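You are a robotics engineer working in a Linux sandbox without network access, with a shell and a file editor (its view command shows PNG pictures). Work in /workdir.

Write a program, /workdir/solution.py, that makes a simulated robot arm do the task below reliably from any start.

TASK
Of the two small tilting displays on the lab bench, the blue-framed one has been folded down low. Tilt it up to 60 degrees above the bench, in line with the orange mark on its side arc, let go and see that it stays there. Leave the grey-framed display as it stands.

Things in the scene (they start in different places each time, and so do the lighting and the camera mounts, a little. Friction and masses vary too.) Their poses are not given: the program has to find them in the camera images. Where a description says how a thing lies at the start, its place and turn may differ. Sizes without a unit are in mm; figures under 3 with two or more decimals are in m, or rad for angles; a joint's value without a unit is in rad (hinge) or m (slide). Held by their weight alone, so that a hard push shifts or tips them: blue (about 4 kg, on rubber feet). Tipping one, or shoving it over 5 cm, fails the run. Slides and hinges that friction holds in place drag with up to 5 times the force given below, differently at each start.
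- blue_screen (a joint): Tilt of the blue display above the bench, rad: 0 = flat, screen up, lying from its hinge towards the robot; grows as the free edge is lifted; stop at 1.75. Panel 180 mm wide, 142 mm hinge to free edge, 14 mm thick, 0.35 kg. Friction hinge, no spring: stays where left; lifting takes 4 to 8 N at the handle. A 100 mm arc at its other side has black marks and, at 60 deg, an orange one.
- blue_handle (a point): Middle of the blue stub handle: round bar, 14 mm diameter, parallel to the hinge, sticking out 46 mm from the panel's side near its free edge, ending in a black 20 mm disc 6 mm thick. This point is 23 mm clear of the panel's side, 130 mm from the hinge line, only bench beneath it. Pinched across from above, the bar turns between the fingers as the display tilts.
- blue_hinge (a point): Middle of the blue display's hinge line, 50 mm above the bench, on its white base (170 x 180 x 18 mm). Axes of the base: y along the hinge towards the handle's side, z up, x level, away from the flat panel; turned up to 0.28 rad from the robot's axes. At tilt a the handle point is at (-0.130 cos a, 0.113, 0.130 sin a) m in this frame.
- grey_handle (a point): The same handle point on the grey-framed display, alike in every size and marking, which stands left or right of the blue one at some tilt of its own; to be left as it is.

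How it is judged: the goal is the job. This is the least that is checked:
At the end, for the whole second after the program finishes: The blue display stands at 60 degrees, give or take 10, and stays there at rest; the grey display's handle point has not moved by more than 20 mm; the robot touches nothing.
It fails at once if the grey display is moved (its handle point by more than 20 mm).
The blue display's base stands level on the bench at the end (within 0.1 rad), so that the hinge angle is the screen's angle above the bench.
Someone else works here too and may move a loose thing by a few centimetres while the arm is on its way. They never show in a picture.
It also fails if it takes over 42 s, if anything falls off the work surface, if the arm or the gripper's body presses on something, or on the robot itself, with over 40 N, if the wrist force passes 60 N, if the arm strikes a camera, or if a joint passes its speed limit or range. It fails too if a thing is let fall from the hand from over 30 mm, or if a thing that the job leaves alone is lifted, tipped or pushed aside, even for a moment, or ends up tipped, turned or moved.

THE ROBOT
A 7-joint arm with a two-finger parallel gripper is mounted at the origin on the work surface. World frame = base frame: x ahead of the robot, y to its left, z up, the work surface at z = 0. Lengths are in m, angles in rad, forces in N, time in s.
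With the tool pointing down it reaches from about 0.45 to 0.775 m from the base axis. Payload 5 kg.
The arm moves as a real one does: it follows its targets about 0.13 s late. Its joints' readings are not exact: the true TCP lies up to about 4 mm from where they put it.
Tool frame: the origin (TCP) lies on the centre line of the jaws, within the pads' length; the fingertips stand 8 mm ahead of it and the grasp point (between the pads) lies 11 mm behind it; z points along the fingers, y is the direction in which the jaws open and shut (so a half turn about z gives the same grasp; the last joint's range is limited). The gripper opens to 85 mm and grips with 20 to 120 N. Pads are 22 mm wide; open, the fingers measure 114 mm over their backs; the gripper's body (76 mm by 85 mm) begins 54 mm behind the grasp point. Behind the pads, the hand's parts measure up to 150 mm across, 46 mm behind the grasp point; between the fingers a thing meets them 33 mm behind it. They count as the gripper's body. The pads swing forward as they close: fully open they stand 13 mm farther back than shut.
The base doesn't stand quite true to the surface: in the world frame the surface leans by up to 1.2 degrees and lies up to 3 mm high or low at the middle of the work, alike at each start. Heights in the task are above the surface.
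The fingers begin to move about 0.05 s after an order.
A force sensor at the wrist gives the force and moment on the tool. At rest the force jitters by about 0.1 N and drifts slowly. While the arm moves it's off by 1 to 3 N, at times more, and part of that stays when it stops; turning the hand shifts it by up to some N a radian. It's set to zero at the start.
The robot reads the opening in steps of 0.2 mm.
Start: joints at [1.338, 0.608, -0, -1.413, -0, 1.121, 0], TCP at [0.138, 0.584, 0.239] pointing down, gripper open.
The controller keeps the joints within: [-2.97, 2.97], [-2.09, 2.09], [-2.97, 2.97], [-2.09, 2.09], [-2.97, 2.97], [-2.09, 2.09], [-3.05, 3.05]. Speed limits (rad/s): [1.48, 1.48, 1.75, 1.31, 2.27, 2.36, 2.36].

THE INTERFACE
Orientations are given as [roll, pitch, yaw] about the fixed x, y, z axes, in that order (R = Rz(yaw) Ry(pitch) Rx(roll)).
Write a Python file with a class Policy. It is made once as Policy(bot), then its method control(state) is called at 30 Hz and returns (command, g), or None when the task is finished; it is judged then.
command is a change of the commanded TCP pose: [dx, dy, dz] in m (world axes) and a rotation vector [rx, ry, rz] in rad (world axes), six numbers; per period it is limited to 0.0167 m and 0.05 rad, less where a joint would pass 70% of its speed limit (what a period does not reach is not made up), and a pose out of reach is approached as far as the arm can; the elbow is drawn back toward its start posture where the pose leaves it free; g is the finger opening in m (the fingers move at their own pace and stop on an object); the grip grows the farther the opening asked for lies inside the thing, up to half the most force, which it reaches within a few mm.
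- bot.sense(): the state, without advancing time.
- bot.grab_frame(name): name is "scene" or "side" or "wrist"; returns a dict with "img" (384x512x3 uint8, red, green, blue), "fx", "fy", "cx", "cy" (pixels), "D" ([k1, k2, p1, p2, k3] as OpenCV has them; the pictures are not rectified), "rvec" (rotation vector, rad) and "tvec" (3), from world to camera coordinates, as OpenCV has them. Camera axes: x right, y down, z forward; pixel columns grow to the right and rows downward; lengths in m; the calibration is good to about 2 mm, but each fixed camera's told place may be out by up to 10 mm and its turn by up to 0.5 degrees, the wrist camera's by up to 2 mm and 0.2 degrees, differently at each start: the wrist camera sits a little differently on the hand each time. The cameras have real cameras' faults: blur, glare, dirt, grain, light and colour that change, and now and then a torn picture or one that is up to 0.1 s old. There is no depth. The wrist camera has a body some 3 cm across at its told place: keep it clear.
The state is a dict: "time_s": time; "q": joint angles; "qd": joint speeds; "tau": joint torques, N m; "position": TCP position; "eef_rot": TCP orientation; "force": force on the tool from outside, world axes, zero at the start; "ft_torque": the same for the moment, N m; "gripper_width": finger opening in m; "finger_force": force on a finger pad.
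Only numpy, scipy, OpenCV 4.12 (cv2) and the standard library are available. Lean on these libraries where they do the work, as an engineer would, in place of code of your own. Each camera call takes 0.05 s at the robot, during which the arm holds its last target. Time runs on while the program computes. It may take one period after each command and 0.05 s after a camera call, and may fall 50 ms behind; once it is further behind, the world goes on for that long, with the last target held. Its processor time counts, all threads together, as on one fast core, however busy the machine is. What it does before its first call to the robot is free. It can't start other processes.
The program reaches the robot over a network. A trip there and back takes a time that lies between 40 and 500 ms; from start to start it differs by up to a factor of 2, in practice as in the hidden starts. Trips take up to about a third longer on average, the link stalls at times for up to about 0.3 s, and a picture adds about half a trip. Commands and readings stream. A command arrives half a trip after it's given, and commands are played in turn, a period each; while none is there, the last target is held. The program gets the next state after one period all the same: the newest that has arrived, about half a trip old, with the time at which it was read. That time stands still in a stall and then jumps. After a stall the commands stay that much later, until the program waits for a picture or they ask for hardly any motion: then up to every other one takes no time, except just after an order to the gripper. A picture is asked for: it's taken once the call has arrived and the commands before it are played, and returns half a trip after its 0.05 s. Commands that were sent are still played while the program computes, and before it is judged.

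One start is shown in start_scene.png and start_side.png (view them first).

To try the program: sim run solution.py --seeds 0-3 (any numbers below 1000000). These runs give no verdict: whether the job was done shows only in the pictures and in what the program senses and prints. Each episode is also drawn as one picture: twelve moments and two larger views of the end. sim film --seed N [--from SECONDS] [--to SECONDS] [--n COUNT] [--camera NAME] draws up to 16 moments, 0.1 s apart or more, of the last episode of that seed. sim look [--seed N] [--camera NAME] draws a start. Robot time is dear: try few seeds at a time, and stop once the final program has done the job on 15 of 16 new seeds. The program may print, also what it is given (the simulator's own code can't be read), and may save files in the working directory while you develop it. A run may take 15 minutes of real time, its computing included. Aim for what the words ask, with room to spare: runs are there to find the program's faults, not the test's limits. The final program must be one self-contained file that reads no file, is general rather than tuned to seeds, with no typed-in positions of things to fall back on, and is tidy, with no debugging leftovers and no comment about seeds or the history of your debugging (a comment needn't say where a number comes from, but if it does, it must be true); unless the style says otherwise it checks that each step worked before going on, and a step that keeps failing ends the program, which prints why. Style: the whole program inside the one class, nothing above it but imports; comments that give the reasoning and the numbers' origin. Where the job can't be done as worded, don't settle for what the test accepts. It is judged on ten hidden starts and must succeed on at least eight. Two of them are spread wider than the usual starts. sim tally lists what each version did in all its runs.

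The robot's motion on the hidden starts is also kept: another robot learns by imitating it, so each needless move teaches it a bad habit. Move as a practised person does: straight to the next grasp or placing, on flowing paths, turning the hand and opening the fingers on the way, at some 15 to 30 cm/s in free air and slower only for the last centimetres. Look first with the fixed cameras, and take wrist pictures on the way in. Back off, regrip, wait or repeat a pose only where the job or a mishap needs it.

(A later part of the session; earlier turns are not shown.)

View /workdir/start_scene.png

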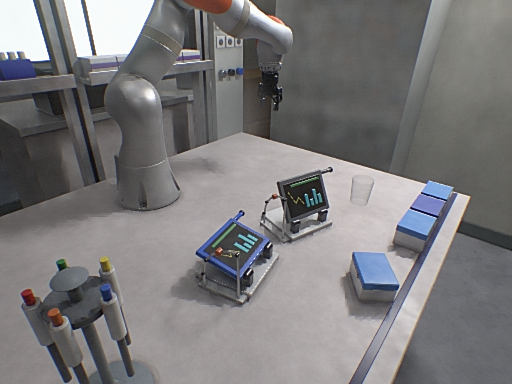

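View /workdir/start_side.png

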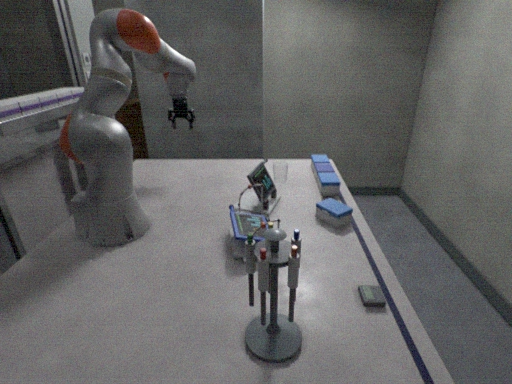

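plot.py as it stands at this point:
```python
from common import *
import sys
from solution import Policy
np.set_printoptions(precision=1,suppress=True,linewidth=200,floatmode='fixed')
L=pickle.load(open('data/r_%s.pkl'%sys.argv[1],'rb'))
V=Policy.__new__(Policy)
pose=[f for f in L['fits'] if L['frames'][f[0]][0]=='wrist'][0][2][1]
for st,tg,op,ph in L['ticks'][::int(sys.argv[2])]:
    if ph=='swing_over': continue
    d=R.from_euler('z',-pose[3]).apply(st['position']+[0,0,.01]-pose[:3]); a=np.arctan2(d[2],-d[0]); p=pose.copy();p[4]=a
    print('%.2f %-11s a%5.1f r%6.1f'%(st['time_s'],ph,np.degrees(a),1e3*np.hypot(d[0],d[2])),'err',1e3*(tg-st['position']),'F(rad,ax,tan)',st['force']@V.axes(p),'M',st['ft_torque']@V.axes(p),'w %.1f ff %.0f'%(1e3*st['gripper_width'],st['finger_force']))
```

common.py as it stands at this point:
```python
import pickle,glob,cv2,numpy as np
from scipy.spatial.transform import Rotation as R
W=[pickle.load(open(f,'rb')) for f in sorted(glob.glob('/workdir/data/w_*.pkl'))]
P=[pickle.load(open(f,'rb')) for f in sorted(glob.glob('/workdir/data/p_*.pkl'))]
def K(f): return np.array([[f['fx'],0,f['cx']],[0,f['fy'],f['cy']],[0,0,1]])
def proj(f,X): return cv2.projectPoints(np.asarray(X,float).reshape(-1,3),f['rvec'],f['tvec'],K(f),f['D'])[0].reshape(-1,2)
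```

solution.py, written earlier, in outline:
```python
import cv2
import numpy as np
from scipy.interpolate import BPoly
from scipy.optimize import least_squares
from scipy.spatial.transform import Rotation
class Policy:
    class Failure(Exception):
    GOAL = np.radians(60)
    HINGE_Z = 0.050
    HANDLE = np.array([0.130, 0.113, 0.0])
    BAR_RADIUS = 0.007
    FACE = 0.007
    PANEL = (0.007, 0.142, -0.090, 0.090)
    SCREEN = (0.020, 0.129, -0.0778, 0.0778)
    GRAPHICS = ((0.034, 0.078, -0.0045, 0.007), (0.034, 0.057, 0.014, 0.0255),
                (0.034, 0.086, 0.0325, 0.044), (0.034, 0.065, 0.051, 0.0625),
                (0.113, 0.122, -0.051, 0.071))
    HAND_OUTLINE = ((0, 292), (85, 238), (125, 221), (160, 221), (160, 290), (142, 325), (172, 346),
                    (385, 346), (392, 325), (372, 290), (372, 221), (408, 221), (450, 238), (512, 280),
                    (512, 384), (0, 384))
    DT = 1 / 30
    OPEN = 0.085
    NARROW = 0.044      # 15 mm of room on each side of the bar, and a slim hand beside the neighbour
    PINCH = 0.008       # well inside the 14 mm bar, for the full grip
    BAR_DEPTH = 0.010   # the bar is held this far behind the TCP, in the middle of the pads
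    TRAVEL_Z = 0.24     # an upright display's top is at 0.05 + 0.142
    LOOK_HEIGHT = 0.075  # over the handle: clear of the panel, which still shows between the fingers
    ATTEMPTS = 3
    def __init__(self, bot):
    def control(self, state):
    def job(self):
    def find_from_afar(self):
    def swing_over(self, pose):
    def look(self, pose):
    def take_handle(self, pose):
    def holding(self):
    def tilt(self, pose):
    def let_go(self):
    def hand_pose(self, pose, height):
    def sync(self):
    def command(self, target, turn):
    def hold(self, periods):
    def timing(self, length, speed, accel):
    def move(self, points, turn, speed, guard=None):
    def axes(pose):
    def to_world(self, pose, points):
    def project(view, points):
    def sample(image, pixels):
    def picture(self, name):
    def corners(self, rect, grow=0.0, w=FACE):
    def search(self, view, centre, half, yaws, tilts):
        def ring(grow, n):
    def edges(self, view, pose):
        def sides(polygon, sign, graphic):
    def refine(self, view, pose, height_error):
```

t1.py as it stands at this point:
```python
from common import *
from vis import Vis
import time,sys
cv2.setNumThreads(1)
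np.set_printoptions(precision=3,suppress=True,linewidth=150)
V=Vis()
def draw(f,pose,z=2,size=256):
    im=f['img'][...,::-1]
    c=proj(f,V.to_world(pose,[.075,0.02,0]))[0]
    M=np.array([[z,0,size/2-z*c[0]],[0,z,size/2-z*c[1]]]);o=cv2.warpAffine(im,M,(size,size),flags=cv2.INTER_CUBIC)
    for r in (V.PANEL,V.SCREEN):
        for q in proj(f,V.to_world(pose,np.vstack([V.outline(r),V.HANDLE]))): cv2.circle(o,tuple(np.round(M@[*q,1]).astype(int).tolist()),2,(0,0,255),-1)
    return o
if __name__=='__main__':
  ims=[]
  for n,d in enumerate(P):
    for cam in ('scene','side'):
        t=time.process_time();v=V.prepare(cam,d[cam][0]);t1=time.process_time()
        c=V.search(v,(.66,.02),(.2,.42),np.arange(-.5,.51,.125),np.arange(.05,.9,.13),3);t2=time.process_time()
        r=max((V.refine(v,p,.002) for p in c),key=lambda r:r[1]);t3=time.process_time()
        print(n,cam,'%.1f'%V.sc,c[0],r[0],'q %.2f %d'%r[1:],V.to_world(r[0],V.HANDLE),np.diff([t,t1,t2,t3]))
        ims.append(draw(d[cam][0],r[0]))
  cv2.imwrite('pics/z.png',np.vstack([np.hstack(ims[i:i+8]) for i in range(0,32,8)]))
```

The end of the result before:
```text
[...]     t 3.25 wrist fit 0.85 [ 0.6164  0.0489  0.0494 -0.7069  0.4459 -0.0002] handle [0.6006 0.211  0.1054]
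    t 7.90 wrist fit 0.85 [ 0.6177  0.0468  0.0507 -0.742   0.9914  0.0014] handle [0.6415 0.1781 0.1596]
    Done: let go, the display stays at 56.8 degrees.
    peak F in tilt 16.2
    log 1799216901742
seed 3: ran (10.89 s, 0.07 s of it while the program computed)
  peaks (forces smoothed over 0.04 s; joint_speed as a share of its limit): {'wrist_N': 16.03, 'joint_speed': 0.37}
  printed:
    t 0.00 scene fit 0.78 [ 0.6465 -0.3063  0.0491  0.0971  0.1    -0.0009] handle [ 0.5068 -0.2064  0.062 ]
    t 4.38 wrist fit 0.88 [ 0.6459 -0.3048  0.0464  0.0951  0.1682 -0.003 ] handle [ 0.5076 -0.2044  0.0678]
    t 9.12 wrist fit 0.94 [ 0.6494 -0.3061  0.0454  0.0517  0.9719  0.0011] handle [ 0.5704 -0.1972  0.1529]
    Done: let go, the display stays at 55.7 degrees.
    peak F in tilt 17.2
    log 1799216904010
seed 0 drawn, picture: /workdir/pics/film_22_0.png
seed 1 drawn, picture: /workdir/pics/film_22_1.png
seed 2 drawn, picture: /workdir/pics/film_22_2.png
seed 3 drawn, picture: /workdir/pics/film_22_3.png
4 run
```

```bash
cd /workdir; python3 plot.py 1799216898528 2; python3 plot.py 1799216904010 3
```

View /workdir/pics/film_22_1.png

```text
2.67 look        a 56.5 r 203.5 err [ 0.7 -0.2 -9.9] F(rad,ax,tan) [-1.2  0.1 -0.5] M [-0.0 -0.0  0.0] w 85.1 ff 0
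2.74 take_handle a 55.8 r 199.1 err [ 0.3 -0.1 -5.0] F(rad,ax,tan) [-1.2  0.5 -0.9] M [ 0.0 -0.0 -0.0] w 85.1 ff 0
3.07 take_handle a 55.0 r 194.9 err [ 0.2 -0.7 -1.0] F(rad,ax,tan) [ 0.1  0.1 -0.1] M [ 0.0  0.0 -0.0] w 85.1 ff 0
3.12 take_handle a 55.0 r 194.8 err [ 0.9 -2.8 -3.7] F(rad,ax,tan) [ 0.1  0.2 -0.1] M [-0.0  0.0  0.0] w 85.1 ff 0
3.20 take_handle a 55.0 r 194.7 err [ 2.1 -6.4 -8.3] F(rad,ax,tan) [ 0.5  0.2 -0.1] M [-0.0  0.0  0.0] w 76.2 ff 0
3.27 take_handle a 54.9 r 193.9 err [  3.5 -10.9 -14.2] F(rad,ax,tan) [0.9 0.5 0.3] M [-0.0  0.0  0.0] w 66.9 ff 0
3.33 take_handle a 54.8 r 191.9 err [  4.8 -14.9 -20.2] F(rad,ax,tan) [0.8 0.6 0.1] M [-0.0  0.0  0.0] w 57.3 ff 0
3.40 take_handle a 54.4 r 188.1 err [  5.4 -16.7 -25.1] F(rad,ax,tan) [1.5 0.5 0.1] M [-0.0  0.0  0.0] w 47.4 ff 0
3.47 take_handle a 53.8 r 182.5 err [  4.9 -15.7 -28.9] F(rad,ax,tan) [1.0 0.6 0.1] M [-0.0  0.0  0.0] w 44.1 ff 0
3.53 take_handle a 53.0 r 175.5 err [  3.8 -12.3 -31.7] F(rad,ax,tan) [-0.3  0.2  0.0] M [-0.0  0.0 -0.0] w 44.1 ff 0
3.60 take_handle a 51.8 r 167.8 err [  2.5  -8.2 -33.5] F(rad,ax,tan) [ 0.1 -0.3 -0.6] M [ 0.0  0.0 -0.0] w 44.1 ff 0
3.66 take_handle a 50.5 r 160.8 err [  1.4  -5.0 -35.5] F(rad,ax,tan) [ 0.2 -0.8 -0.4] M [ 0.0 -0.0 -0.0] w 44.1 ff 0
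3.73 take_handle a 48.5 r 153.0 err [  0.7  -2.5 -34.6] F(rad,ax,tan) [ 0.7 -0.6 -0.3] M [ 0.0  0.0 -0.0] w 44.1 ff 0
3.80 take_handle a 45.8 r 144.5 err [  0.2  -1.1 -29.7] F(rad,ax,tan) [ 0.2 -0.5  0.5] M [ 0.0  0.0 -0.0] w 44.1 ff 0
3.87 take_handle a 43.0 r 137.5 err [  0.0  -0.4 -23.4] F(rad,ax,tan) [-0.5  0.2 -0.2] M [ 0.0 -0.0  0.0] w 44.1 ff 0
3.93 take_handle a 40.2 r 131.5 err [  0.0  -0.1 -15.7] F(rad,ax,tan) [-0.3  0.3 -1.5] M [-0.0  0.0 -0.0] w 44.1 ff 0
3.99 take_handle a 38.0 r 127.6 err [ 0.1  0.0 -9.5] F(rad,ax,tan) [-0.1  0.5 -0.8] M [-0.0  0.0  0.0] w 44.1 ff 0
4.07 take_handle a 36.0 r 124.3 err [ 0.1  0.1 -4.0] F(rad,ax,tan) [-0.1 -0.1 -0.5] M [-0.0  0.0  0.0] w 44.1 ff 0
4.12 take_handle a 35.1 r 123.0 err [ 0.1  0.1 -1.7] F(rad,ax,tan) [-0.3 -0.3 -0.7] M [ 0.0 -0.0  0.0] w 44.1 ff 0
4.20 take_handle a 34.7 r 122.2 err [ 0.1  0.0 -0.5] F(rad,ax,tan) [-0.0  0.1 -0.2] M [-0.0  0.0  0.0] w 35.6 ff 0
4.26 take_handle a 34.6 r 122.0 err [ 0.0  0.1 -0.2] F(rad,ax,tan) [-0.0 -0.0 -0.1] M [-0.0  0.0  0.0] w 27.0 ff 0
4.33 take_handle a 34.5 r 121.9 err [ 0.0  0.1 -0.1] F(rad,ax,tan) [ 4.4  1.0 -0.2] M [-0.2  1.3  0.1] w 15.7 ff 4
4.40 take_handle a 34.4 r 122.3 err [ 0.4 -0.1 -0.1] F(rad,ax,tan) [ 9.5 -0.4  0.7] M [-0.1  1.5 -0.3] w 12.4 ff 58
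4.47 tilt        a 34.4 r 122.3 err [ 0.5 -0.1  0.1] F(rad,ax,tan) [ 9.3 -0.5  0.6] M [-0.1  1.4 -0.3] w 12.4 ff 58
4.53 tilt        a 34.4 r 122.3 err [ 1.0 -0.1  0.9] F(rad,ax,tan) [ 9.4 -0.4  0.8] M [-0.1  1.4 -0.3] w 12.4 ff 58
4.60 tilt        a 34.4 r 122.3 err [ 2.2 -0.2  2.8] F(rad,ax,tan) [ 9.2 -0.5  0.4] M [-0.1  1.4 -0.3] w 12.4 ff 58
4.67 tilt        a 34.5 r 122.3 err [ 4.1 -0.2  5.5] F(rad,ax,tan) [ 7.5 -0.5 -3.5] M [-0.1  1.6 -0.3] w 12.4 ff 58
4.73 tilt        a 34.6 r 122.4 err [ 6.6 -0.4  8.8] F(rad,ax,tan) [  3.0   0.7 -11.1] M [-0.3  1.7 -0.2] w 12.4 ff 58
4.79 tilt        a 35.2 r 122.5 err [ 9.2 -0.5 11.9] F(rad,ax,tan) [  2.7   0.4 -11.9] M [-0.3  1.8 -0.2] w 12.4 ff 58
4.87 tilt        a 36.5 r 122.6 err [10.9 -0.5 13.3] F(rad,ax,tan) [  2.3  -0.5 -12.9] M [-0.1  2.1 -0.3] w 12.4 ff 58
4.93 tilt        a 38.3 r 122.7 err [12.1 -0.5 14.1] F(rad,ax,tan) [ -1.7  -0.1 -14.0] M [-0.1  1.9 -0.4] w 12.4 ff 58
5.00 tilt        a 40.4 r 122.8 err [13.0 -0.5 14.2] F(rad,ax,tan) [  1.8  -1.0 -12.5] M [-0.1  2.0 -0.4] w 12.4 ff 58
5.06 tilt        a 42.5 r 122.9 err [13.9 -0.6 14.3] F(rad,ax,tan) [ -3.0  -2.5 -14.0] M [ 0.1  1.8 -0.6] w 12.4 ff 58
5.13 tilt        a 45.2 r 123.2 err [14.1 -0.5 13.4] F(rad,ax,tan) [ -0.4  -3.6 -13.3] M [ 0.2  1.9 -0.8] w 12.4 ff 58
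5.20 tilt        a 47.6 r 123.3 err [14.5 -0.4 12.9] F(rad,ax,tan) [ -6.2  -3.6 -14.3] M [ 0.2  1.8 -0.7] w 12.4 ff 58
5.27 tilt        a 50.0 r 123.6 err [15.0 -0.5 12.3] F(rad,ax,tan) [ -3.7  -4.8 -12.3] M [ 0.3  1.8 -0.9] w 12.4 ff 58
5.33 tilt        a 52.3 r 123.8 err [14.8 -0.4 11.5] F(rad,ax,tan) [ -8.7  -3.5 -14.3] M [ 0.1  1.8 -0.9] w 12.2 ff 58
5.40 tilt        a 54.8 r 124.1 err [13.7 -0.3  9.9] F(rad,ax,tan) [ -5.4  -4.1 -13.3] M [ 0.2  1.8 -1.0] w 12.2 ff 58
5.46 tilt        a 56.8 r 124.3 err [12.0 -0.2  8.4] F(rad,ax,tan) [ -3.0  -2.0 -12.7] M [-0.2  1.9 -0.5] w 12.2 ff 59
5.53 tilt        a 59.2 r 124.7 err [8.6 0.0 5.8] F(rad,ax,tan) [ -6.1  -4.6 -12.0] M [ 0.1  1.9 -1.0] w 12.2 ff 58
5.59 tilt        a 60.7 r 124.8 err [6.0 0.2 4.1] F(rad,ax,tan) [ -8.2  -3.6 -12.5] M [-0.1  1.7 -0.8] w 12.2 ff 59
5.67 tilt        a 62.2 r 125.2 err [3.3 0.4 2.2] F(rad,ax,tan) [ -1.9  -5.6 -11.0] M [ 0.1  2.1 -1.2] w 12.2 ff 59
5.72 tilt        a 62.9 r 125.3 err [2.1 0.5 1.5] F(rad,ax,tan) [ -1.7  -6.3 -11.8] M [ 0.1  2.4 -1.3] w 12.2 ff 59
5.80 let_go      a 63.3 r 125.3 err [1.4 0.6 1.1] F(rad,ax,tan) [ -6.5  -4.2 -11.8] M [-0.0  1.9 -1.0] w 12.2 ff 58
5.85 let_go      a 63.4 r 125.3 err [1.2 0.6 1.0] F(rad,ax,tan) [ -5.9  -4.5 -12.2] M [-0.0  2.0 -1.1] w 12.2 ff 58
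5.93 let_go      a 63.4 r 125.3 err [1.1 0.6 0.9] F(rad,ax,tan) [ -5.9  -4.5 -12.2] M [ 0.0  2.0 -1.1] w 12.2 ff 58
5.99 let_go      a 63.8 r 125.5 err [0.4 0.3 0.4] F(rad,ax,tan) [0.4 0.6 0.4] M [-0.0  0.0  0.0] w 19.4 ff 0
6.07 let_go      a 64.0 r 125.7 err [0.1 0.0 0.5] F(rad,ax,tan) [ 0.3  0.3 -0.3] M [-0.0  0.0  0.0] w 30.5 ff 0
6.13 let_go      a 64.0 r 125.7 err [0.0 0.0 2.4] F(rad,ax,tan) [ 0.1  0.2 -0.4] M [-0.0  0.0  0.0] w 40.6 ff 0
6.20 let_go      a 64.0 r 125.7 err [-0.0  0.1  6.7] F(rad,ax,tan) [ 0.0  0.2 -0.4] M [0.0 0.0 0.0] w 50.5 ff 0
6.27 let_go      a 64.1 r 126.1 err [ 0.1 -0.0 13.4] F(rad,ax,tan) [-0.4 -0.0 -0.8] M [-0.0  0.0  0.0] w 60.2 ff 0
6.33 let_go      a 64.4 r 127.4 err [ 0.0  0.1 21.3] F(rad,ax,tan) [-0.5 -0.1 -0.9] M [0.0 0.0 0.0] w 69.8 ff 0
6.40 let_go      a 65.0 r 130.5 err [ 0.1  0.1 28.8] F(rad,ax,tan) [-1.3  0.0 -1.1] M [-0.0  0.0  0.0] w 78.7 ff 0
6.47 let_go      a 66.0 r 135.8 err [ 0.1  0.1 34.2] F(rad,ax,tan) [-0.9 -0.3 -1.2] M [-0.0  0.0 -0.0] w 84.9 ff 0
6.53 let_go      a 67.2 r 142.2 err [ 0.1  0.1 38.4] F(rad,ax,tan) [-0.8 -0.7 -1.1] M [-0.0  0.0  0.0] w 85.1 ff 0
6.60 let_go      a 68.8 r 152.3 err [ 0.0  0.0 37.7] F(rad,ax,tan) [-0.5 -0.4 -0.8] M [0.0 0.0 0.0] w 85.1 ff 0
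6.67 let_go      a 70.2 r 162.4 err [-0.1  0.0 35.3] F(rad,ax,tan) [-0.6 -0.0  0.4] M [0.0 0.0 0.0] w 85.1 ff 0
6.72 let_go      a 71.3 r 171.3 err [-0.1 -0.0 31.5] F(rad,ax,tan) [ 0.4 -0.1  0.3] M [-0.0 -0.0  0.0] w 85.1 ff 0
6.80 let_go      a 72.5 r 182.5 err [-0.2 -0.0 22.8] F(rad,ax,tan) [ 0.4 -0.2 -0.4] M [-0.0  0.0  0.0] w 85.1 ff 0
6.87 let_go      a 73.3 r 191.1 err [-0.1 -0.0 14.9] F(rad,ax,tan) [1.6 0.2 0.3] M [0.0 0.0 0.0] w 85.1 ff 0
6.92 look        a 73.8 r 197.0 err [-0.2 -0.0  8.8] F(rad,ax,tan) [ 1.7  0.2 -0.3] M [-0.0  0.0  0.0] w 85.1 ff 0
6.99             a 74.2 r 201.5 err [-0.2 -0.0  4.1] F(rad,ax,tan) [1.1 0.0 0.2] M [0.0 0.0 0.0] w 85.1 ff 0
4.30 look        a 40.1 r 169.0 err [ 0.0 -0.0 -8.4] F(rad,ax,tan) [-0.9 -0.1 -0.7] M [ 0.0  0.0 -0.0] w 85.1 ff 0
4.58 take_handle a 37.9 r 163.8 err [ 0.0  0.0 -0.6] F(rad,ax,tan) [ 0.2  0.1 -0.1] M [ 0.0 -0.0  0.0] w 85.1 ff 0
4.69 take_handle a 37.9 r 163.7 err [ 0.1  0.4 -4.8] F(rad,ax,tan) [ 0.2  0.1 -0.0] M [-0.0 -0.0 -0.0] w 85.1 ff 0
4.79 take_handle a 37.8 r 163.4 err [  0.4   1.2 -14.6] F(rad,ax,tan) [0.5 0.0 0.3] M [ 0.0 -0.0 -0.0] w 72.7 ff 0
4.90 take_handle a 36.9 r 161.2 err [  0.5   1.6 -25.7] F(rad,ax,tan) [0.8 0.2 0.4] M [ 0.0 -0.0 -0.0] w 57.3 ff 0
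4.99 take_handle a 34.8 r 156.6 err [  0.2   1.1 -33.4] F(rad,ax,tan) [ 0.4  0.0 -0.3] M [ 0.0 -0.0  0.0] w 44.7 ff 0
5.09 take_handle a 31.2 r 150.0 err [  0.0   0.5 -36.7] F(rad,ax,tan) [ 0.5 -0.5  0.4] M [ 0.0 -0.0  0.0] w 44.1 ff 0
5.19 take_handle a 26.4 r 143.0 err [ -0.1   0.3 -34.5] F(rad,ax,tan) [0.4 0.1 0.5] M [-0.0  0.0  0.0] w 44.1 ff 0
5.29 take_handle a 20.8 r 137.0 err [ -0.1   0.1 -25.9] F(rad,ax,tan) [-0.5 -0.2 -0.6] M [-0.0 -0.0  0.0] w 44.1 ff 0
5.40 take_handle a 15.0 r 132.7 err [ -0.0   0.0 -13.0] F(rad,ax,tan) [-0.2  0.3 -0.7] M [-0.0  0.0  0.0] w 44.1 ff 0
5.49 take_handle a 11.7 r 130.9 err [ 0.1 -0.0 -5.1] F(rad,ax,tan) [-0.4 -0.1 -1.4] M [ 0.0  0.0 -0.0] w 44.1 ff 0
5.60 take_handle a  9.9 r 130.2 err [ 0.1 -0.1 -1.1] F(rad,ax,tan) [-0.1  0.0 -0.7] M [-0.0  0.0 -0.0] w 41.6 ff 0
5.68 take_handle a  9.6 r 130.0 err [ 0.1 -0.0 -0.2] F(rad,ax,tan) [ 0.1  0.0 -0.2] M [ 0.0 -0.0 -0.0] w 29.5 ff 0
5.80 take_handle a  9.5 r 130.3 err [ 0.4 -0.1  0.0] F(rad,ax,tan) [9.5 0.7 3.6] M [-0.3  1.5 -0.1] w 12.4 ff 48
5.89 tilt        a  9.5 r 130.3 err [0.4 0.0 0.2] F(rad,ax,tan) [6.7 1.1 4.4] M [-0.2  1.2 -0.0] w 11.9 ff 58
6.00 tilt        a  9.5 r 130.3 err [0.8 0.0 2.1] F(rad,ax,tan) [6.8 1.1 4.4] M [-0.2  1.2 -0.0] w 11.9 ff 58
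6.08 tilt        a  9.5 r 130.4 err [1.8 0.1 6.7] F(rad,ax,tan) [5.7 0.6 0.8] M [-0.1  1.1 -0.1] w 11.9 ff 58
6.19 tilt        a  9.9 r 130.4 err [ 3.4  0.3 12.7] F(rad,ax,tan) [  1.1  -2.0 -10.7] M [ 0.4  0.7 -0.1] w 11.9 ff 58
6.30 tilt        a 11.6 r 130.4 err [ 5.0  0.5 16.4] F(rad,ax,tan) [  1.1  -3.4 -12.9] M [ 0.7  0.9 -0.2] w 11.9 ff 58
6.39 tilt        a 13.9 r 130.5 err [ 6.7  0.8 18.5] F(rad,ax,tan) [ -0.3  -4.6 -15.7] M [ 0.9  1.3 -0.3] w 11.9 ff 58
6.50 tilt        a 17.4 r 130.4 err [ 7.7  0.9 18.1] F(rad,ax,tan) [  0.4  -4.3 -13.8] M [ 0.8  1.3 -0.3] w 11.9 ff 58
6.59 tilt        a 20.5 r 130.2 err [ 8.9  1.0 18.3] F(rad,ax,tan) [  1.7  -4.0 -11.8] M [ 0.8  1.4 -0.4] w 11.9 ff 58
6.70 tilt        a 24.2 r 130.2 err [ 9.8  1.1 17.2] F(rad,ax,tan) [ -3.9  -4.5 -16.2] M [ 0.9  1.3 -0.5] w 11.9 ff 58
6.79 tilt        a 27.4 r 130.2 err [11.1  1.2 17.2] F(rad,ax,tan) [ -3.1  -4.5 -14.8] M [ 0.8  1.4 -0.5] w 11.9 ff 58
6.88 tilt        a 30.5 r 130.1 err [12.4  1.4 17.1] F(rad,ax,tan) [ -1.6  -4.2 -13.5] M [ 0.7  1.4 -0.5] w 11.9 ff 58
7.00 tilt        a 34.5 r 130.1 err [12.7  1.4 15.4] F(rad,ax,tan) [  0.0  -3.9 -12.2] M [ 0.5  1.7 -0.5] w 11.9 ff 58
7.08 tilt        a 37.4 r 130.0 err [14.4  1.6 15.6] F(rad,ax,tan) [ -5.9  -4.2 -14.7] M [ 0.6  1.6 -0.7] w 11.9 ff 58
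7.18 tilt        a 40.8 r 130.0 err [15.3  1.6 14.8] F(rad,ax,tan) [ -3.8  -3.6 -14.0] M [ 0.4  1.7 -0.7] w 11.9 ff 58
7.29 tilt        a 44.5 r 129.9 err [15.8  1.6 13.4] F(rad,ax,tan) [ -2.3  -3.3 -13.3] M [ 0.3  1.9 -0.6] w 11.9 ff 58
7.32 tilt        a 45.4 r 129.9 err [20.2  2.1 16.1] F(rad,ax,tan) [ -4.0  -3.4 -13.9] M [ 0.3  1.9 -0.7] w 11.9 ff 58
7.49 tilt        a 50.9 r 129.8 err [14.9  1.5 10.4] F(rad,ax,tan) [ -7.8  -3.4 -13.2] M [ 0.2  1.8 -0.8] w 11.7 ff 58
7.59 tilt        a 53.2 r 129.9 err [12.6  1.3  8.1] F(rad,ax,tan) [  1.2  -2.9 -13.0] M [ 0.1  2.6 -0.7] w 11.7 ff 59
7.68 tilt        a 55.7 r 129.7 err [8.0 0.9 5.1] F(rad,ax,tan) [ -8.6  -3.3 -13.8] M [ 0.0  1.9 -0.9] w 11.7 ff 58
7.79 tilt        a 58.0 r 129.9 err [3.8 0.5 2.1] F(rad,ax,tan) [  2.1  -3.3 -12.5] M [-0.0  2.7 -0.8] w 11.7 ff 59
7.90 let_go      a 59.0 r 129.8 err [1.7 0.4 1.0] F(rad,ax,tan) [ -3.5  -3.7 -12.7] M [ 0.0  2.3 -0.9] w 11.7 ff 59
8.00 let_go      a 59.3 r 129.7 err [1.2 0.3 0.7] F(rad,ax,tan) [ -4.6  -3.9 -12.9] M [ 0.0  2.3 -1.0] w 11.7 ff 59
8.09 let_go      a 59.4 r 129.7 err [1.0 0.3 0.6] F(rad,ax,tan) [ 1.2 -0.2 -6.0] M [ 0.0  1.0 -0.1] w 14.2 ff 2
8.19 let_go      a 59.9 r 129.7 err [0.0 0.0 0.4] F(rad,ax,tan) [-0.1 -0.2 -0.3] M [ 0.0 -0.0  0.0] w 28.8 ff 0
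8.30 let_go      a 59.9 r 129.7 err [-0.0 -0.0  4.2] F(rad,ax,tan) [-0.1 -0.1 -0.4] M [ 0.0  0.0 -0.0] w 45.1 ff 0
8.38 let_go      a 59.9 r 129.7 err [-0.0 -0.0 13.8] F(rad,ax,tan) [-0.1 -0.2 -0.4] M [ 0.0 -0.0 -0.0] w 57.5 ff 0
8.49 let_go      a 60.1 r 130.4 err [-0.0 -0.0 27.7] F(rad,ax,tan) [-0.9 -0.1 -0.8] M [-0.0 -0.0 -0.0] w 72.7 ff 0
8.60 let_go      a 61.0 r 134.4 err [ 0.1 -0.0 40.0] F(rad,ax,tan) [-1.1  0.1 -0.6] M [ 0.0 -0.0  0.0] w 84.9 ff 0
8.69 let_go      a 62.7 r 141.9 err [ 0.1 -0.0 47.9] F(rad,ax,tan) [-1.1  0.2 -0.5] M [0.0 0.0 0.0] w 85.1 ff 0
8.78 let_go      a 64.7 r 152.0 err [ 0.0 -0.0 49.9] F(rad,ax,tan) [-0.7  0.4 -0.7] M [-0.0  0.0  0.0] w 85.1 ff 0
8.88 let_go      a 67.2 r 167.8 err [-0.1  0.1 40.1] F(rad,ax,tan) [-0.6 -0.7 -0.3] M [-0.0 -0.0 -0.0] w 85.1 ff 0
8.99 let_go      a 69.4 r 183.9 err [-0.2  0.0 25.1] F(rad,ax,tan) [ 0.2 -0.5  0.7] M [ 0.0 -0.0  0.0] w 85.1 ff 0
9.09 look        a 70.7 r 196.2 err [-0.2  0.1 12.1] F(rad,ax,tan) [0.7 0.2 0.6] M [-0.0 -0.0 -0.0] w 85.1 ff 0
```

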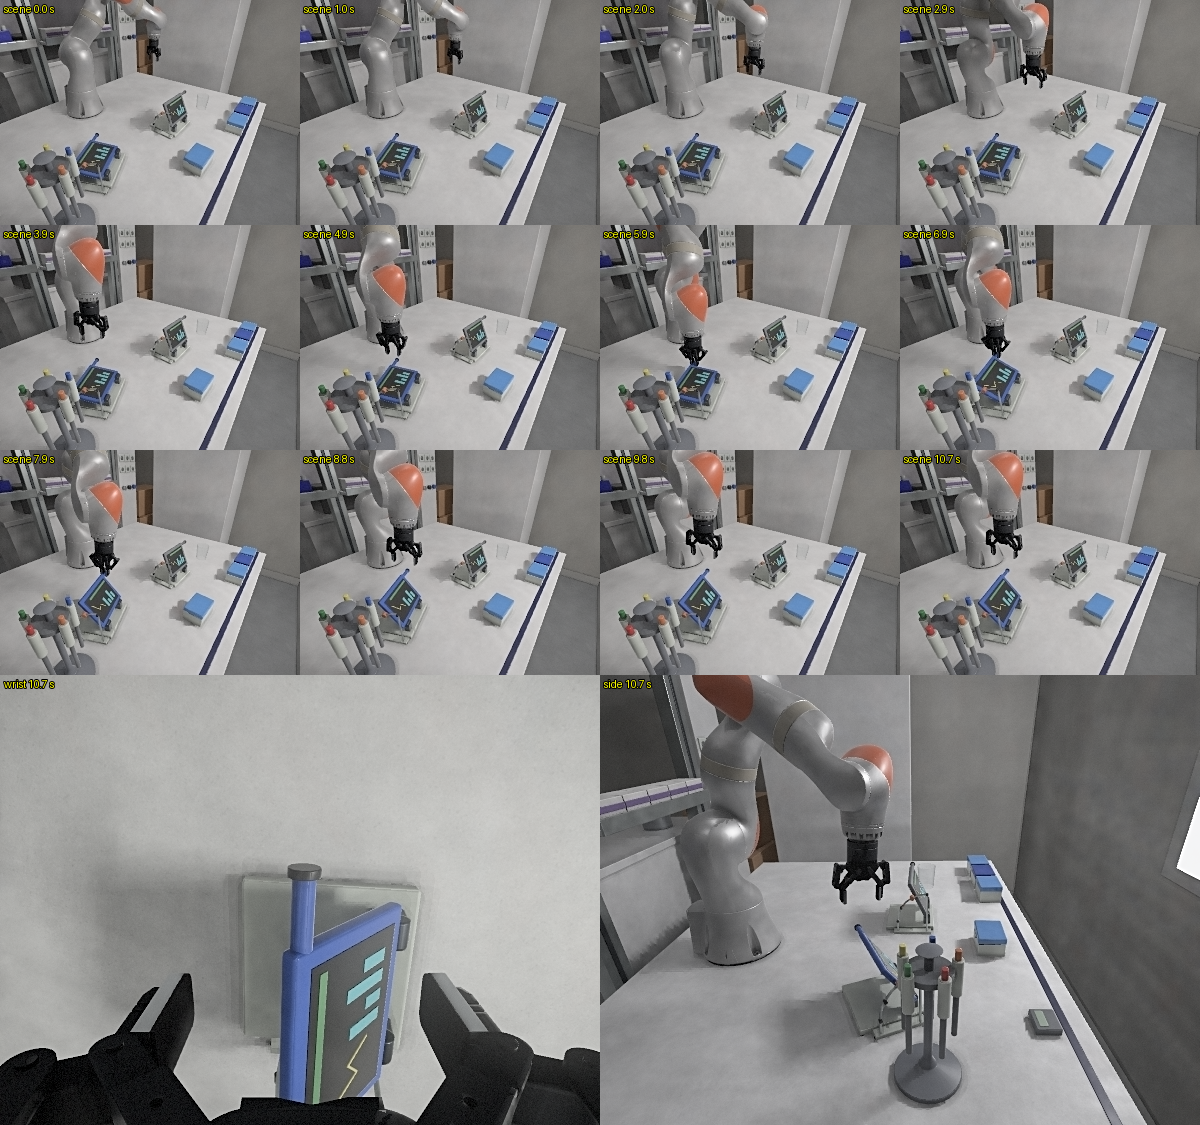

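```bash
cd /workdir; cat > endchk.py <<'E'
from common import *
import sys
from solution import Policy
np.set_printoptions(precision=4,suppress=True,linewidth=200)
class B:
    def grab_frame(s,n): return s.f
V=Policy.__new__(Policy);V.bot=B()
def view(n,f): V.bot.f=f; return V.picture(n)
if __name__=='__main__':
  for a in sys.argv[1:]:
    L=pickle.load(open('data/r_%s.pkl'%a,'rb'))
    s0=L['fits'][0][2][1]; w=[f[2][1] for f in L['fits'] if L['frames'][f[0]][0]=='wrist' and f[2][0]>.5]
    q,s1=V.refine(view('scene',L['end']),w[-1],.002)
    print(a,'scene d',s1-s0,'q %.2f end %.1f'%(q,np.degrees(s1[4])),'wrist d',w[-1]-w[0])
E
python3 endchk.py 1799216898528 1799216902756 1799216901742 1799216904010; sim film --seed 0 --from 0.4 --to 3.4 --n 16 --camera scene
```

```text
1799216898528 scene d [ 0.0042  0.0038 -0.0001 -0.0189  0.3845 -0.0017] q 0.77 end 56.3 wrist d [ 0.0003 -0.0003  0.0007 -0.0391  0.4517  0.0018]
1799216902756 scene d [ 0.0068 -0.0058 -0.0004 -0.0286  0.9663  0.0048] q 0.81 end 58.7 wrist d [ 0.0033 -0.0002 -0.0006 -0.0405  0.8398  0.004 ]
1799216901742 scene d [ 0.0034 -0.0067  0.     -0.0004  0.5995 -0.0033] q 0.92 end 58.2 wrist d [ 0.0013 -0.0021  0.0013 -0.0351  0.5455  0.0016]
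1799216904010 scene d [ 0.0042 -0.0049 -0.0003 -0.021   0.9639 -0.0024] q 0.82 end 61.0 wrist d [ 0.0035 -0.0014 -0.001  -0.0434  0.8037  0.0041]
picture: /workdir/pics/part_0_0.png
```

View /workdir/pics/part_0_0.png

```bash
cd /workdir; cat > ov.py <<'E'
from endchk import *
ims=[]
for a in sys.argv[1:]:
    L=pickle.load(open('data/r_%s.pkl'%a,'rb'))
    last={f[0]:f for f in L['fits'] if L['frames'][f[0]][0]=='wrist'}
    for i,f in last.items():
        fr=L['frames'][i][1];v=view('wrist',fr);pose=f[2][1]
        o=cv2.resize(fr['img'][...,::-1],None,fx=2,fy=2,interpolation=cv2.INTER_CUBIC)
        for q in proj(fr,V.to_world(pose,V.edges(v,pose)[0])): cv2.circle(o,tuple(np.round((q*2+.5)*8).astype(int).tolist()),12,(0,0,255),-1,cv2.LINE_AA,3)
        ims.append(o[100:,300:812])
while len(ims)%4: ims.append(ims[0]*0)
cv2.imwrite('pics/z.png',np.vstack([np.hstack(ims[i:i+4]) for i in range(0,len(ims),4)]))
E
python3 ov.py 1799216898528 1799216902756 1799216901742 1799216904010
```

View /workdir/pics/z.png

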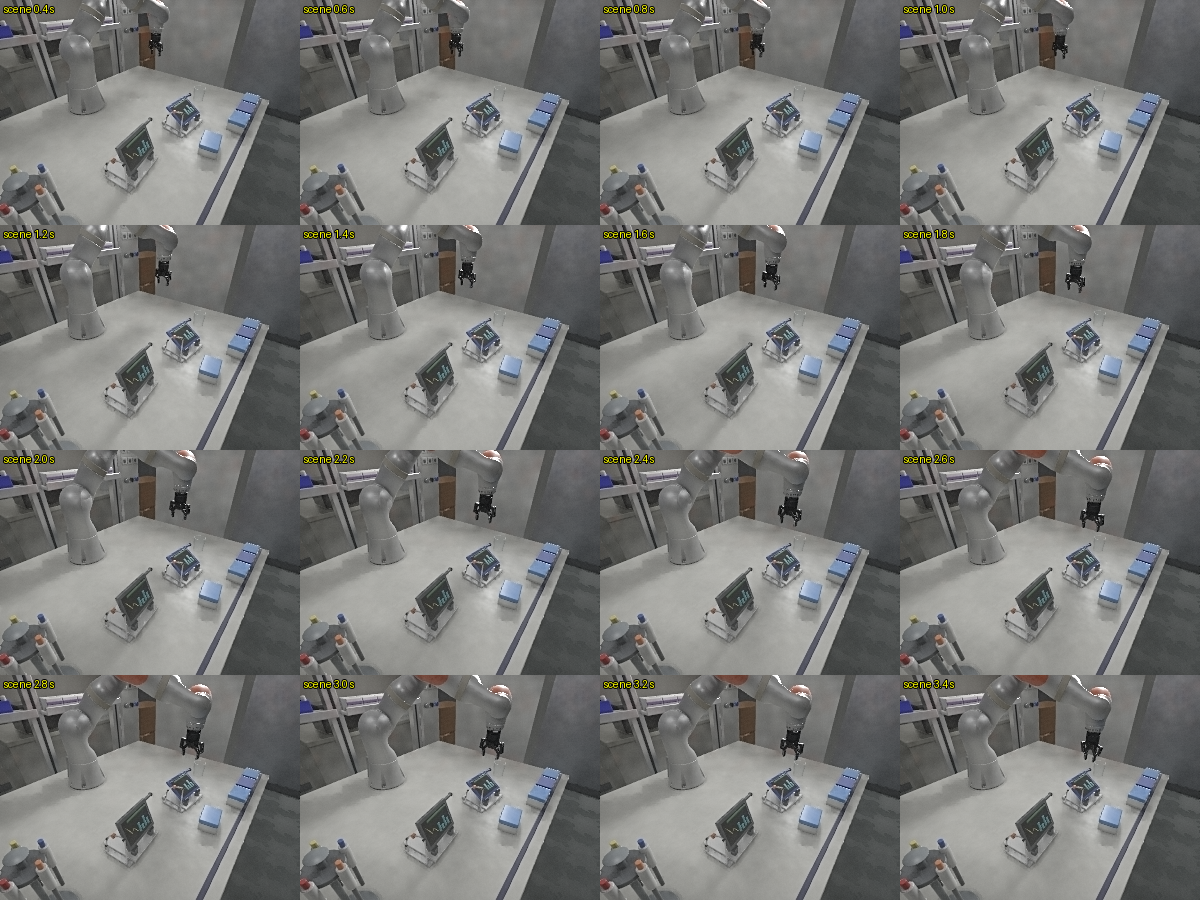

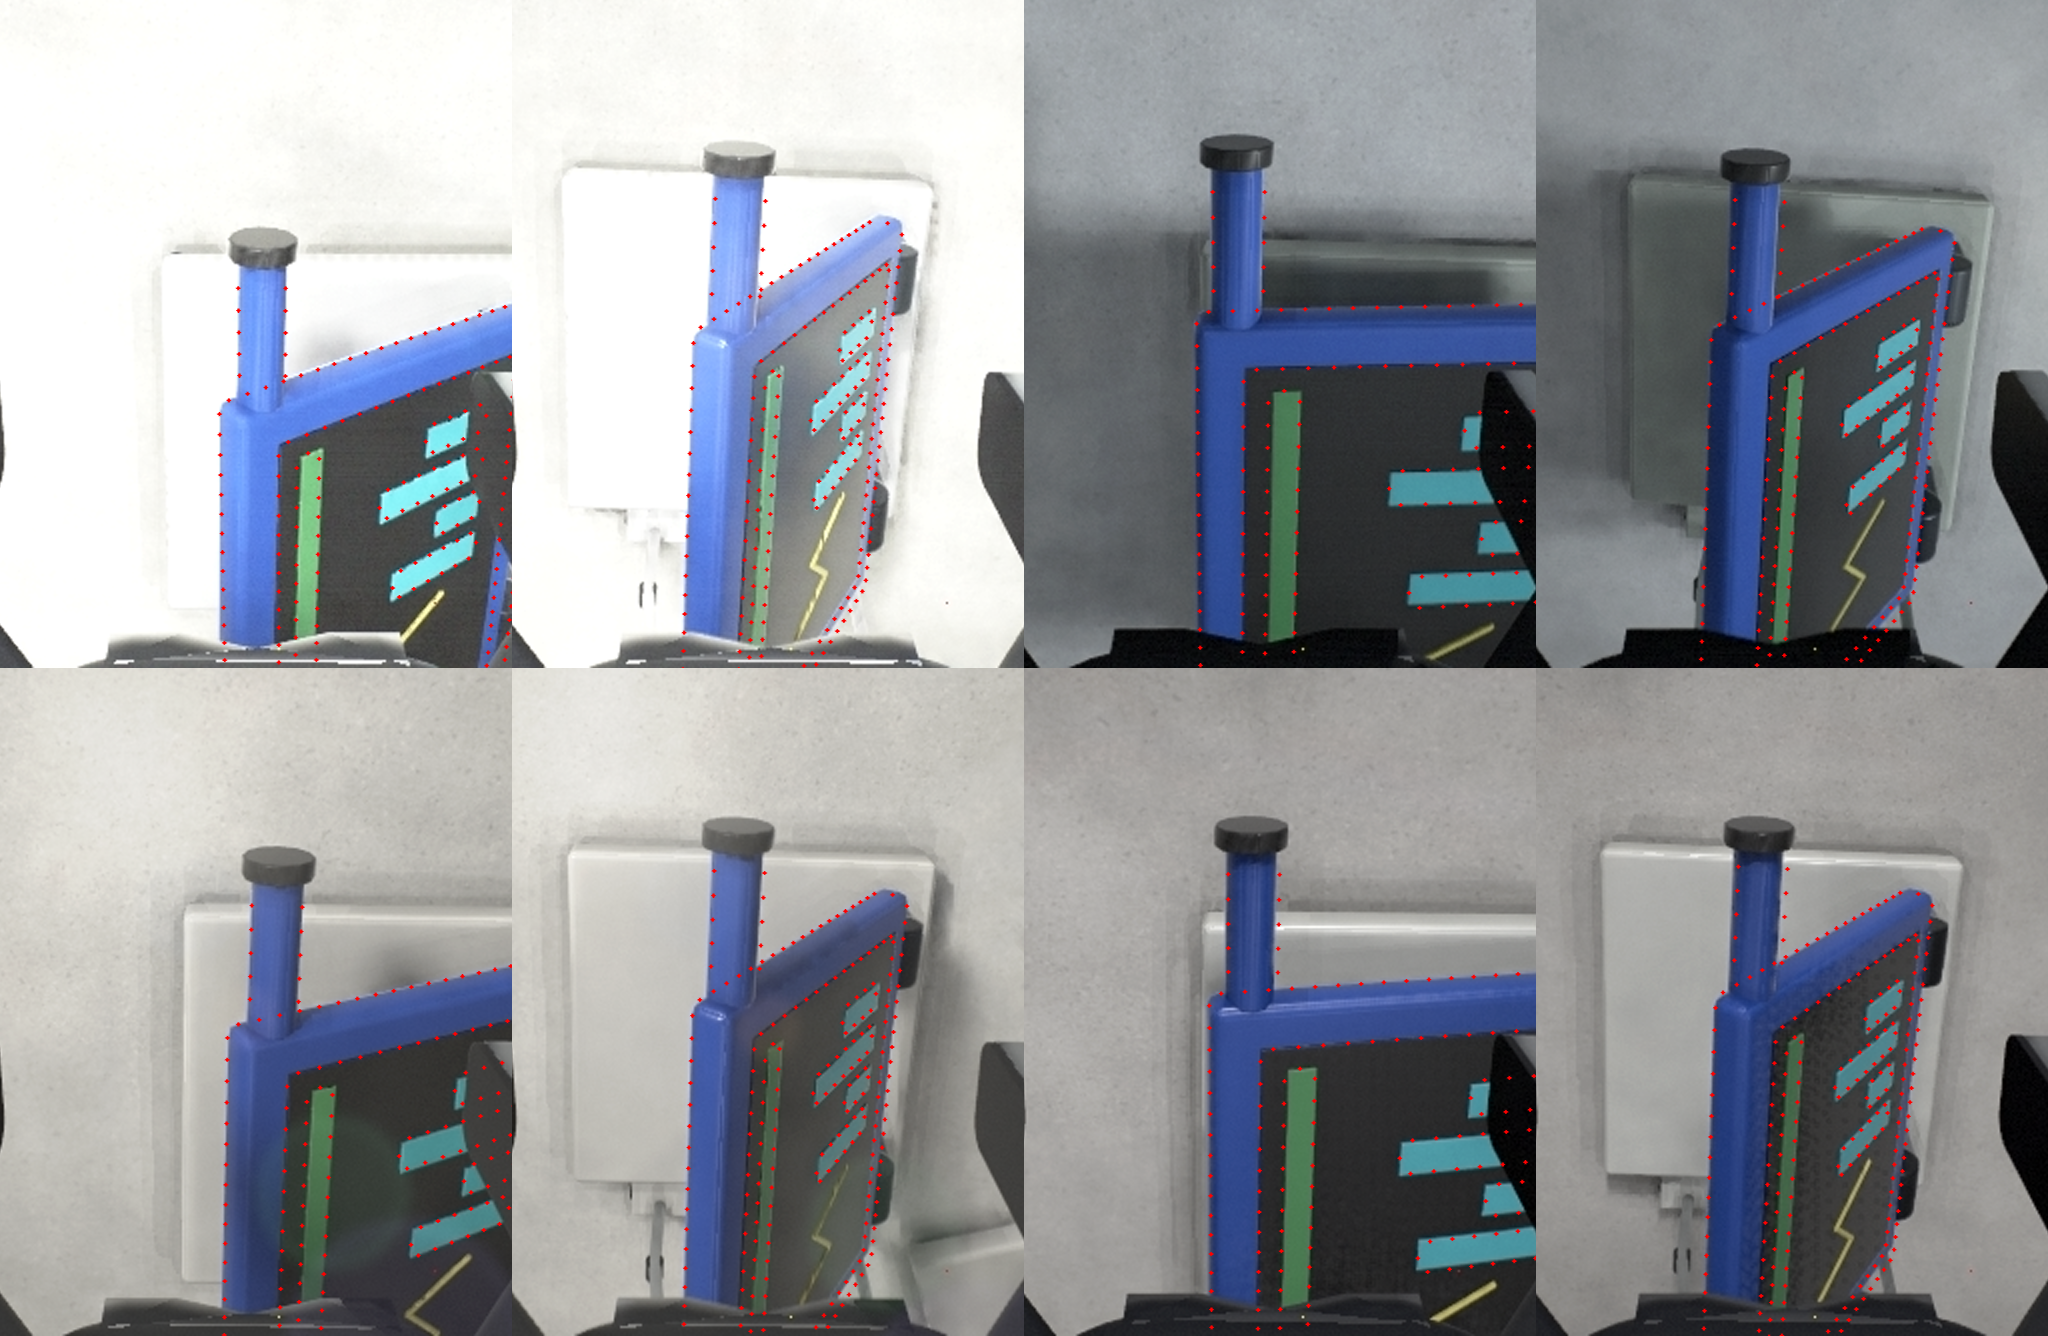

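```bash
cd /workdir; cat > cal.py <<'E'
from endchk import *
from scipy.optimize import least_squares
import solution
items=[]
for fn in sorted(glob.glob('data/r_*.pkl')):
    L=pickle.load(open(fn,'rb'))
    for i,p,r in L['fits']:
        if L['frames'][i][0]=='wrist' and r[0]>.7: items.append((L['frames'][i][1],r[1]))
for s,idx,p in((0,(4,5,6),[.6642,-.1279,.0445,-.3027,.6112,0]),(1,(0,1,2,7),[.6608,.2418,.0507,.1711,.4064,0])):
    for i in idx: items.append((W[s]['wrist'][i],np.array(p)))
keys=[]
for r in (V.SCREEN,)+V.GRAPHICS:
    for k,val in enumerate(r):
        if (k//2,val) not in keys: keys.append((k//2,val))
D=[]
for f,p in items:
    v=view('wrist',f);q,p=V.refine(v,p,.005);q,p=V.refine(v,p,.005);print('%.2f'%q,p)
    if q<.7: continue
    pts,px,nm,g=V.edges(v,p);st=.25*np.arange(-14,15);pr=px[:,None]+st[:,None]*nm[:,None]
    c=np.where(g[:,None],V.sample(v['green'],pr),V.sample(v['blue'],pr));rise=c[:,8:]-c[:,:-8];pk=rise.max(1);at=rise.argmax(1)
    ok=(V.sample(v['free'],pr).min(1)>.99)&(pk>.05)&(at>0)&(at<rise.shape[1]-1)
    top=np.maximum(rise-.6*pk[:,None],0)[ok];e=px[ok]+(top@st[4:-4]/top.sum(1))[:,None]*nm[ok];pts=pts[ok];g=g[ok]
    face=np.isclose(pts[:,2],V.FACE,atol=1e-7)
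    A=np.zeros((len(pts),3,len(keys)+3));
    for j,(ax,val) in enumerate(keys): A[face&np.isclose(pts[:,ax],val,atol=1e-7),ax,j]=1
    A[face&~g,2,-1]=1;A[g,2,-2]=1;A[~face&(pts[:,0]<.008),0,-3]=1
    bar=pts[:,1]>.092
    D.append((v,p,pts,e,nm[ok],A,bar,face))
n=len(keys)+3
def res(x,split=False):
    r=[]
    for i,(v,p,pts,e,nm,A,bar,face) in enumerate(D):
        P=p+x[n+6*i:n+6*i+6]
        m=np.sum((V.project(v,V.to_world(P,pts+A@x[:n]))-e)*nm,1)
        if split: print('bar',m[bar].round(1),'outline %.2f face %.2f'%(np.median(m[~bar&~face]),np.std(m[face])))
        r+=[m*np.where(bar,1.5,1),[P[5]/.03]]
    return np.concatenate(r)
s=least_squares(res,np.zeros(n+6*len(D)),loss='soft_l1',f_scale=.4,x_scale=1e-3,max_nfev=40)
for k,d in zip(keys,s.x): print(k,'%.4f'%(k[1]+d))
print('u0,wg,ws',s.x[n-3:n]);res(s.x,True);print(s.x[n:].reshape(-1,6))
E
python3 cal.py
```

```text
0.89 [ 0.6752  0.209   0.0503 -0.0624  0.5555  0.0007]
0.90 [ 0.6754  0.2088  0.0512 -0.1026  1.0083  0.0024]
0.85 [ 0.6164  0.0489  0.0494 -0.7071  0.446  -0.0002]
0.82 [ 0.6177  0.047   0.051  -0.7442  0.9924  0.0012]
0.85 [ 0.5381 -0.2523  0.0468  0.4655  0.135  -0.0031]
0.92 [ 0.5414 -0.2521  0.0469  0.4265  0.9676  0.0014]
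0.89 [ 0.6459 -0.3048  0.0464  0.0952  0.168  -0.0031]
0.93 [ 0.6494 -0.3061  0.0454  0.0514  0.9721  0.001 ]
0.81 [ 0.6642 -0.1289  0.045  -0.3149  0.6171  0.0095]
0.85 [ 0.6643 -0.1279  0.0433 -0.3146  0.6111  0.0127]
0.89 [ 0.6638 -0.1275  0.0433 -0.3088  0.6105  0.0118]
0.93 [0.6651 0.2379 0.0499 0.1834 0.363  0.0009]
0.87 [0.663  0.24   0.0491 0.1718 0.3752 0.0116]
0.95 [0.6614 0.241  0.0489 0.1694 0.3776 0.0079]
1.00 [0.6602 0.243  0.0504 0.1767 0.3801 0.007 ]
(0, 0.02) 0.0187
(0, 0.129) 0.1286
(1, -0.0778) -0.0788
(1, 0.0778) 0.0778
(0, 0.034) 0.0335
(0, 0.078) 0.0772
(1, -0.0045) -0.0054
(1, 0.007) 0.0063
(0, 0.057) 0.0565
(1, 0.014) 0.0131
(1, 0.0255) 0.0245
(0, 0.086) 0.0851
(1, 0.0325) 0.0313
(1, 0.044) 0.0430
(0, 0.065) 0.0645
(1, 0.051) 0.0498
(1, 0.0625) 0.0614
(0, 0.113) 0.1122
(0, 0.122) 0.1209
(1, -0.051) -0.0517
(1, 0.071) 0.0710
u0,wg,ws [-0.0003  0.0005 -0.0004]
bar [-1.1 -0.9 -0.6 -0.3 -0.3  0.2 -0.  -0.1 -0.2 -0.6] outline -0.06 face 0.30
bar [-0.6 -0.5 -0.4  0.8  0.4  0.5  0.1  0.2] outline -0.18 face 0.44
bar [-0.8 -0.7 -0.9  0.5  0.3 -0.  -0.1 -0.2] outline -0.00 face 0.29
bar [0.5 0.3 0.4 0.1 0. ] outline -0.07 face 0.29
bar [-0.7 -0.7 -0.5 -0.5 -0.5  0.  -0.  -0.3 -0.3 -0.2] outline 0.02 face 0.25
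bar [0.8 0.7 0.8 0.7 0.7] outline -0.16 face 0.27
bar [-1.2 -1.2  0.3  0.1 -0.2 -0.2 -0.6] outline -0.01 face 0.14
bar [ 0.6  0.5  0.3  0.3 -0. ] outline -0.06 face 0.35
bar [ 0.4  0.1 -0.  -0.  -0.1] outline -0.30 face 0.29
bar [] outline -0.26 face 0.22
bar [ 0.2  0.1  0.   0.  -0. ] outline 0.22 face 0.22
bar [-1.  -0.9 -0.9 -0.7 -0.6  0.1  0.  -0.1 -0.2 -0.4] outline -0.00 face 0.19
bar [0.4 0.5 0.2 0.1 0.1] outline -0.24 face 0.15
bar [] outline 0.15 face 0.14
bar [] outline 0.22 face 0.27
[[-0.0005 -0.0005 -0.002  -0.0058 -0.0036  0.0143]
 [ 0.0013 -0.0005 -0.0051  0.0057 -0.0112  0.0201]
 [-0.0002 -0.0007 -0.0022 -0.0014 -0.0079  0.0131]
 [ 0.0008 -0.0016 -0.005   0.0065 -0.0148  0.0182]
 [ 0.0003 -0.0011 -0.0028  0.0006 -0.0142  0.015 ]
 [ 0.0018 -0.0009 -0.0057  0.003  -0.0177  0.0131]
 [ 0.     -0.001  -0.0034 -0.0009 -0.0085  0.0198]
 [ 0.0018 -0.0011 -0.0064  0.0046 -0.0157  0.0201]
 [ 0.0015 -0.0011 -0.0038  0.0033 -0.013   0.0058]
 [ 0.      0.0008 -0.0007  0.0031 -0.0058  0.0073]
 [-0.0005  0.0009  0.0002 -0.0005 -0.0027  0.0068]
 [-0.0004 -0.0024 -0.0044 -0.0022 -0.0003  0.0083]
 [-0.0005  0.0001 -0.0007  0.0013 -0.0042  0.0051]
 [-0.0008  0.0011  0.0008  0.001   0.0023  0.0094]
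 [-0.0004  0.0006  0.0015  0.0027 -0.0263 -0.0007]]
```

```bash
cd /workdir; sed -i 's/r+=\[m\*np.where(bar,1.5,1),\[P\[5\]\/.03\]\]/r+=[(m+bar*x[-1])*np.where(bar,1.5,1),[P[5]\/.004]]/; s/np.zeros(n+6\*len(D))/np.zeros(n+6*len(D)+1)/; s/print(s.x\[n:\].reshape(-1,6))/print(s.x[n:-1].reshape(-1,6),s.x[-1])/' cal.py; python3 cal.py | tail -53
```

```text
1.00 [0.6602 0.243  0.0504 0.1767 0.3801 0.007 ]
(0, 0.02) 0.0183
(0, 0.129) 0.1285
(1, -0.0778) -0.0788
(1, 0.0778) 0.0776
(0, 0.034) 0.0331
(0, 0.078) 0.0769
(1, -0.0045) -0.0055
(1, 0.007) 0.0062
(0, 0.057) 0.0562
(1, 0.014) 0.0130
(1, 0.0255) 0.0244
(0, 0.086) 0.0849
(1, 0.0325) 0.0311
(1, 0.044) 0.0429
(0, 0.065) 0.0642
(1, 0.051) 0.0497
(1, 0.0625) 0.0613
(0, 0.113) 0.1121
(0, 0.122) 0.1207
(1, -0.051) -0.0519
(1, 0.071) 0.0708
u0,wg,ws [-0.0008  0.0004 -0.0004]
bar [-1.  -0.9 -0.5 -0.2 -0.2  0.2 -0.  -0.1 -0.2 -0.6] outline -0.08 face 0.30
bar [-0.7 -0.6 -0.4  0.8  0.5  0.6  0.2  0.3] outline -0.16 face 0.45
bar [-0.7 -0.6 -0.8  0.5  0.3 -0.1 -0.1 -0.3] outline 0.01 face 0.33
bar [0.5 0.3 0.3 0.  0. ] outline -0.05 face 0.31
bar [-0.6 -0.5 -0.4 -0.4 -0.3  0.  -0.1 -0.3 -0.3 -0.2] outline 0.12 face 0.27
bar [0.8 0.8 0.9 0.8 0.8] outline -0.16 face 0.28
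bar [-1.  -1.   0.2  0.  -0.2 -0.3 -0.7] outline 0.01 face 0.18
bar [0.6 0.5 0.3 0.3 0. ] outline -0.08 face 0.35
bar [ 0.4  0.1 -0.  -0.  -0.1] outline -0.33 face 0.29
bar [] outline -0.24 face 0.23
bar [ 0.1  0.  -0.  -0.  -0.1] outline 0.21 face 0.26
bar [-0.9 -0.8 -0.7 -0.6 -0.5  0.1  0.  -0.2 -0.2 -0.4] outline 0.02 face 0.21
bar [0.4 0.4 0.2 0.1 0.1] outline -0.31 face 0.16
bar [] outline 0.09 face 0.15
bar [] outline 0.25 face 0.33
[[-0.0007 -0.0011 -0.0023 -0.006   0.      0.0076]
 [ 0.0009 -0.0008 -0.0047  0.0052 -0.0089  0.0148]
 [-0.0006 -0.001  -0.0025 -0.0011 -0.0061  0.0071]
 [ 0.0004 -0.0017 -0.0048  0.0067 -0.013   0.0131]
 [ 0.0005 -0.0014 -0.0029  0.0012 -0.0144  0.0054]
 [ 0.0017 -0.0013 -0.0056  0.0029 -0.0152  0.0085]
 [ 0.     -0.0015 -0.0035 -0.0005 -0.0084  0.0109]
 [ 0.0015 -0.0015 -0.006   0.0045 -0.0131  0.0149]
 [ 0.0013 -0.0014 -0.004   0.0028 -0.0111  0.0026]
 [-0.0003  0.0007 -0.0011  0.0032 -0.0031  0.0023]
 [-0.0009  0.0011 -0.0003  0.0036  0.0039 -0.0013]
 [-0.0004 -0.0036 -0.0055 -0.0011  0.0024 -0.0003]
 [-0.0005 -0.0003 -0.0014  0.0018 -0.0036 -0.0004]
 [-0.0011  0.001  -0.      0.0032  0.0048 -0.0012]
 [-0.0004  0.0008  0.0025  0.0056 -0.0427 -0.0061]] 0.06923268751240326
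```

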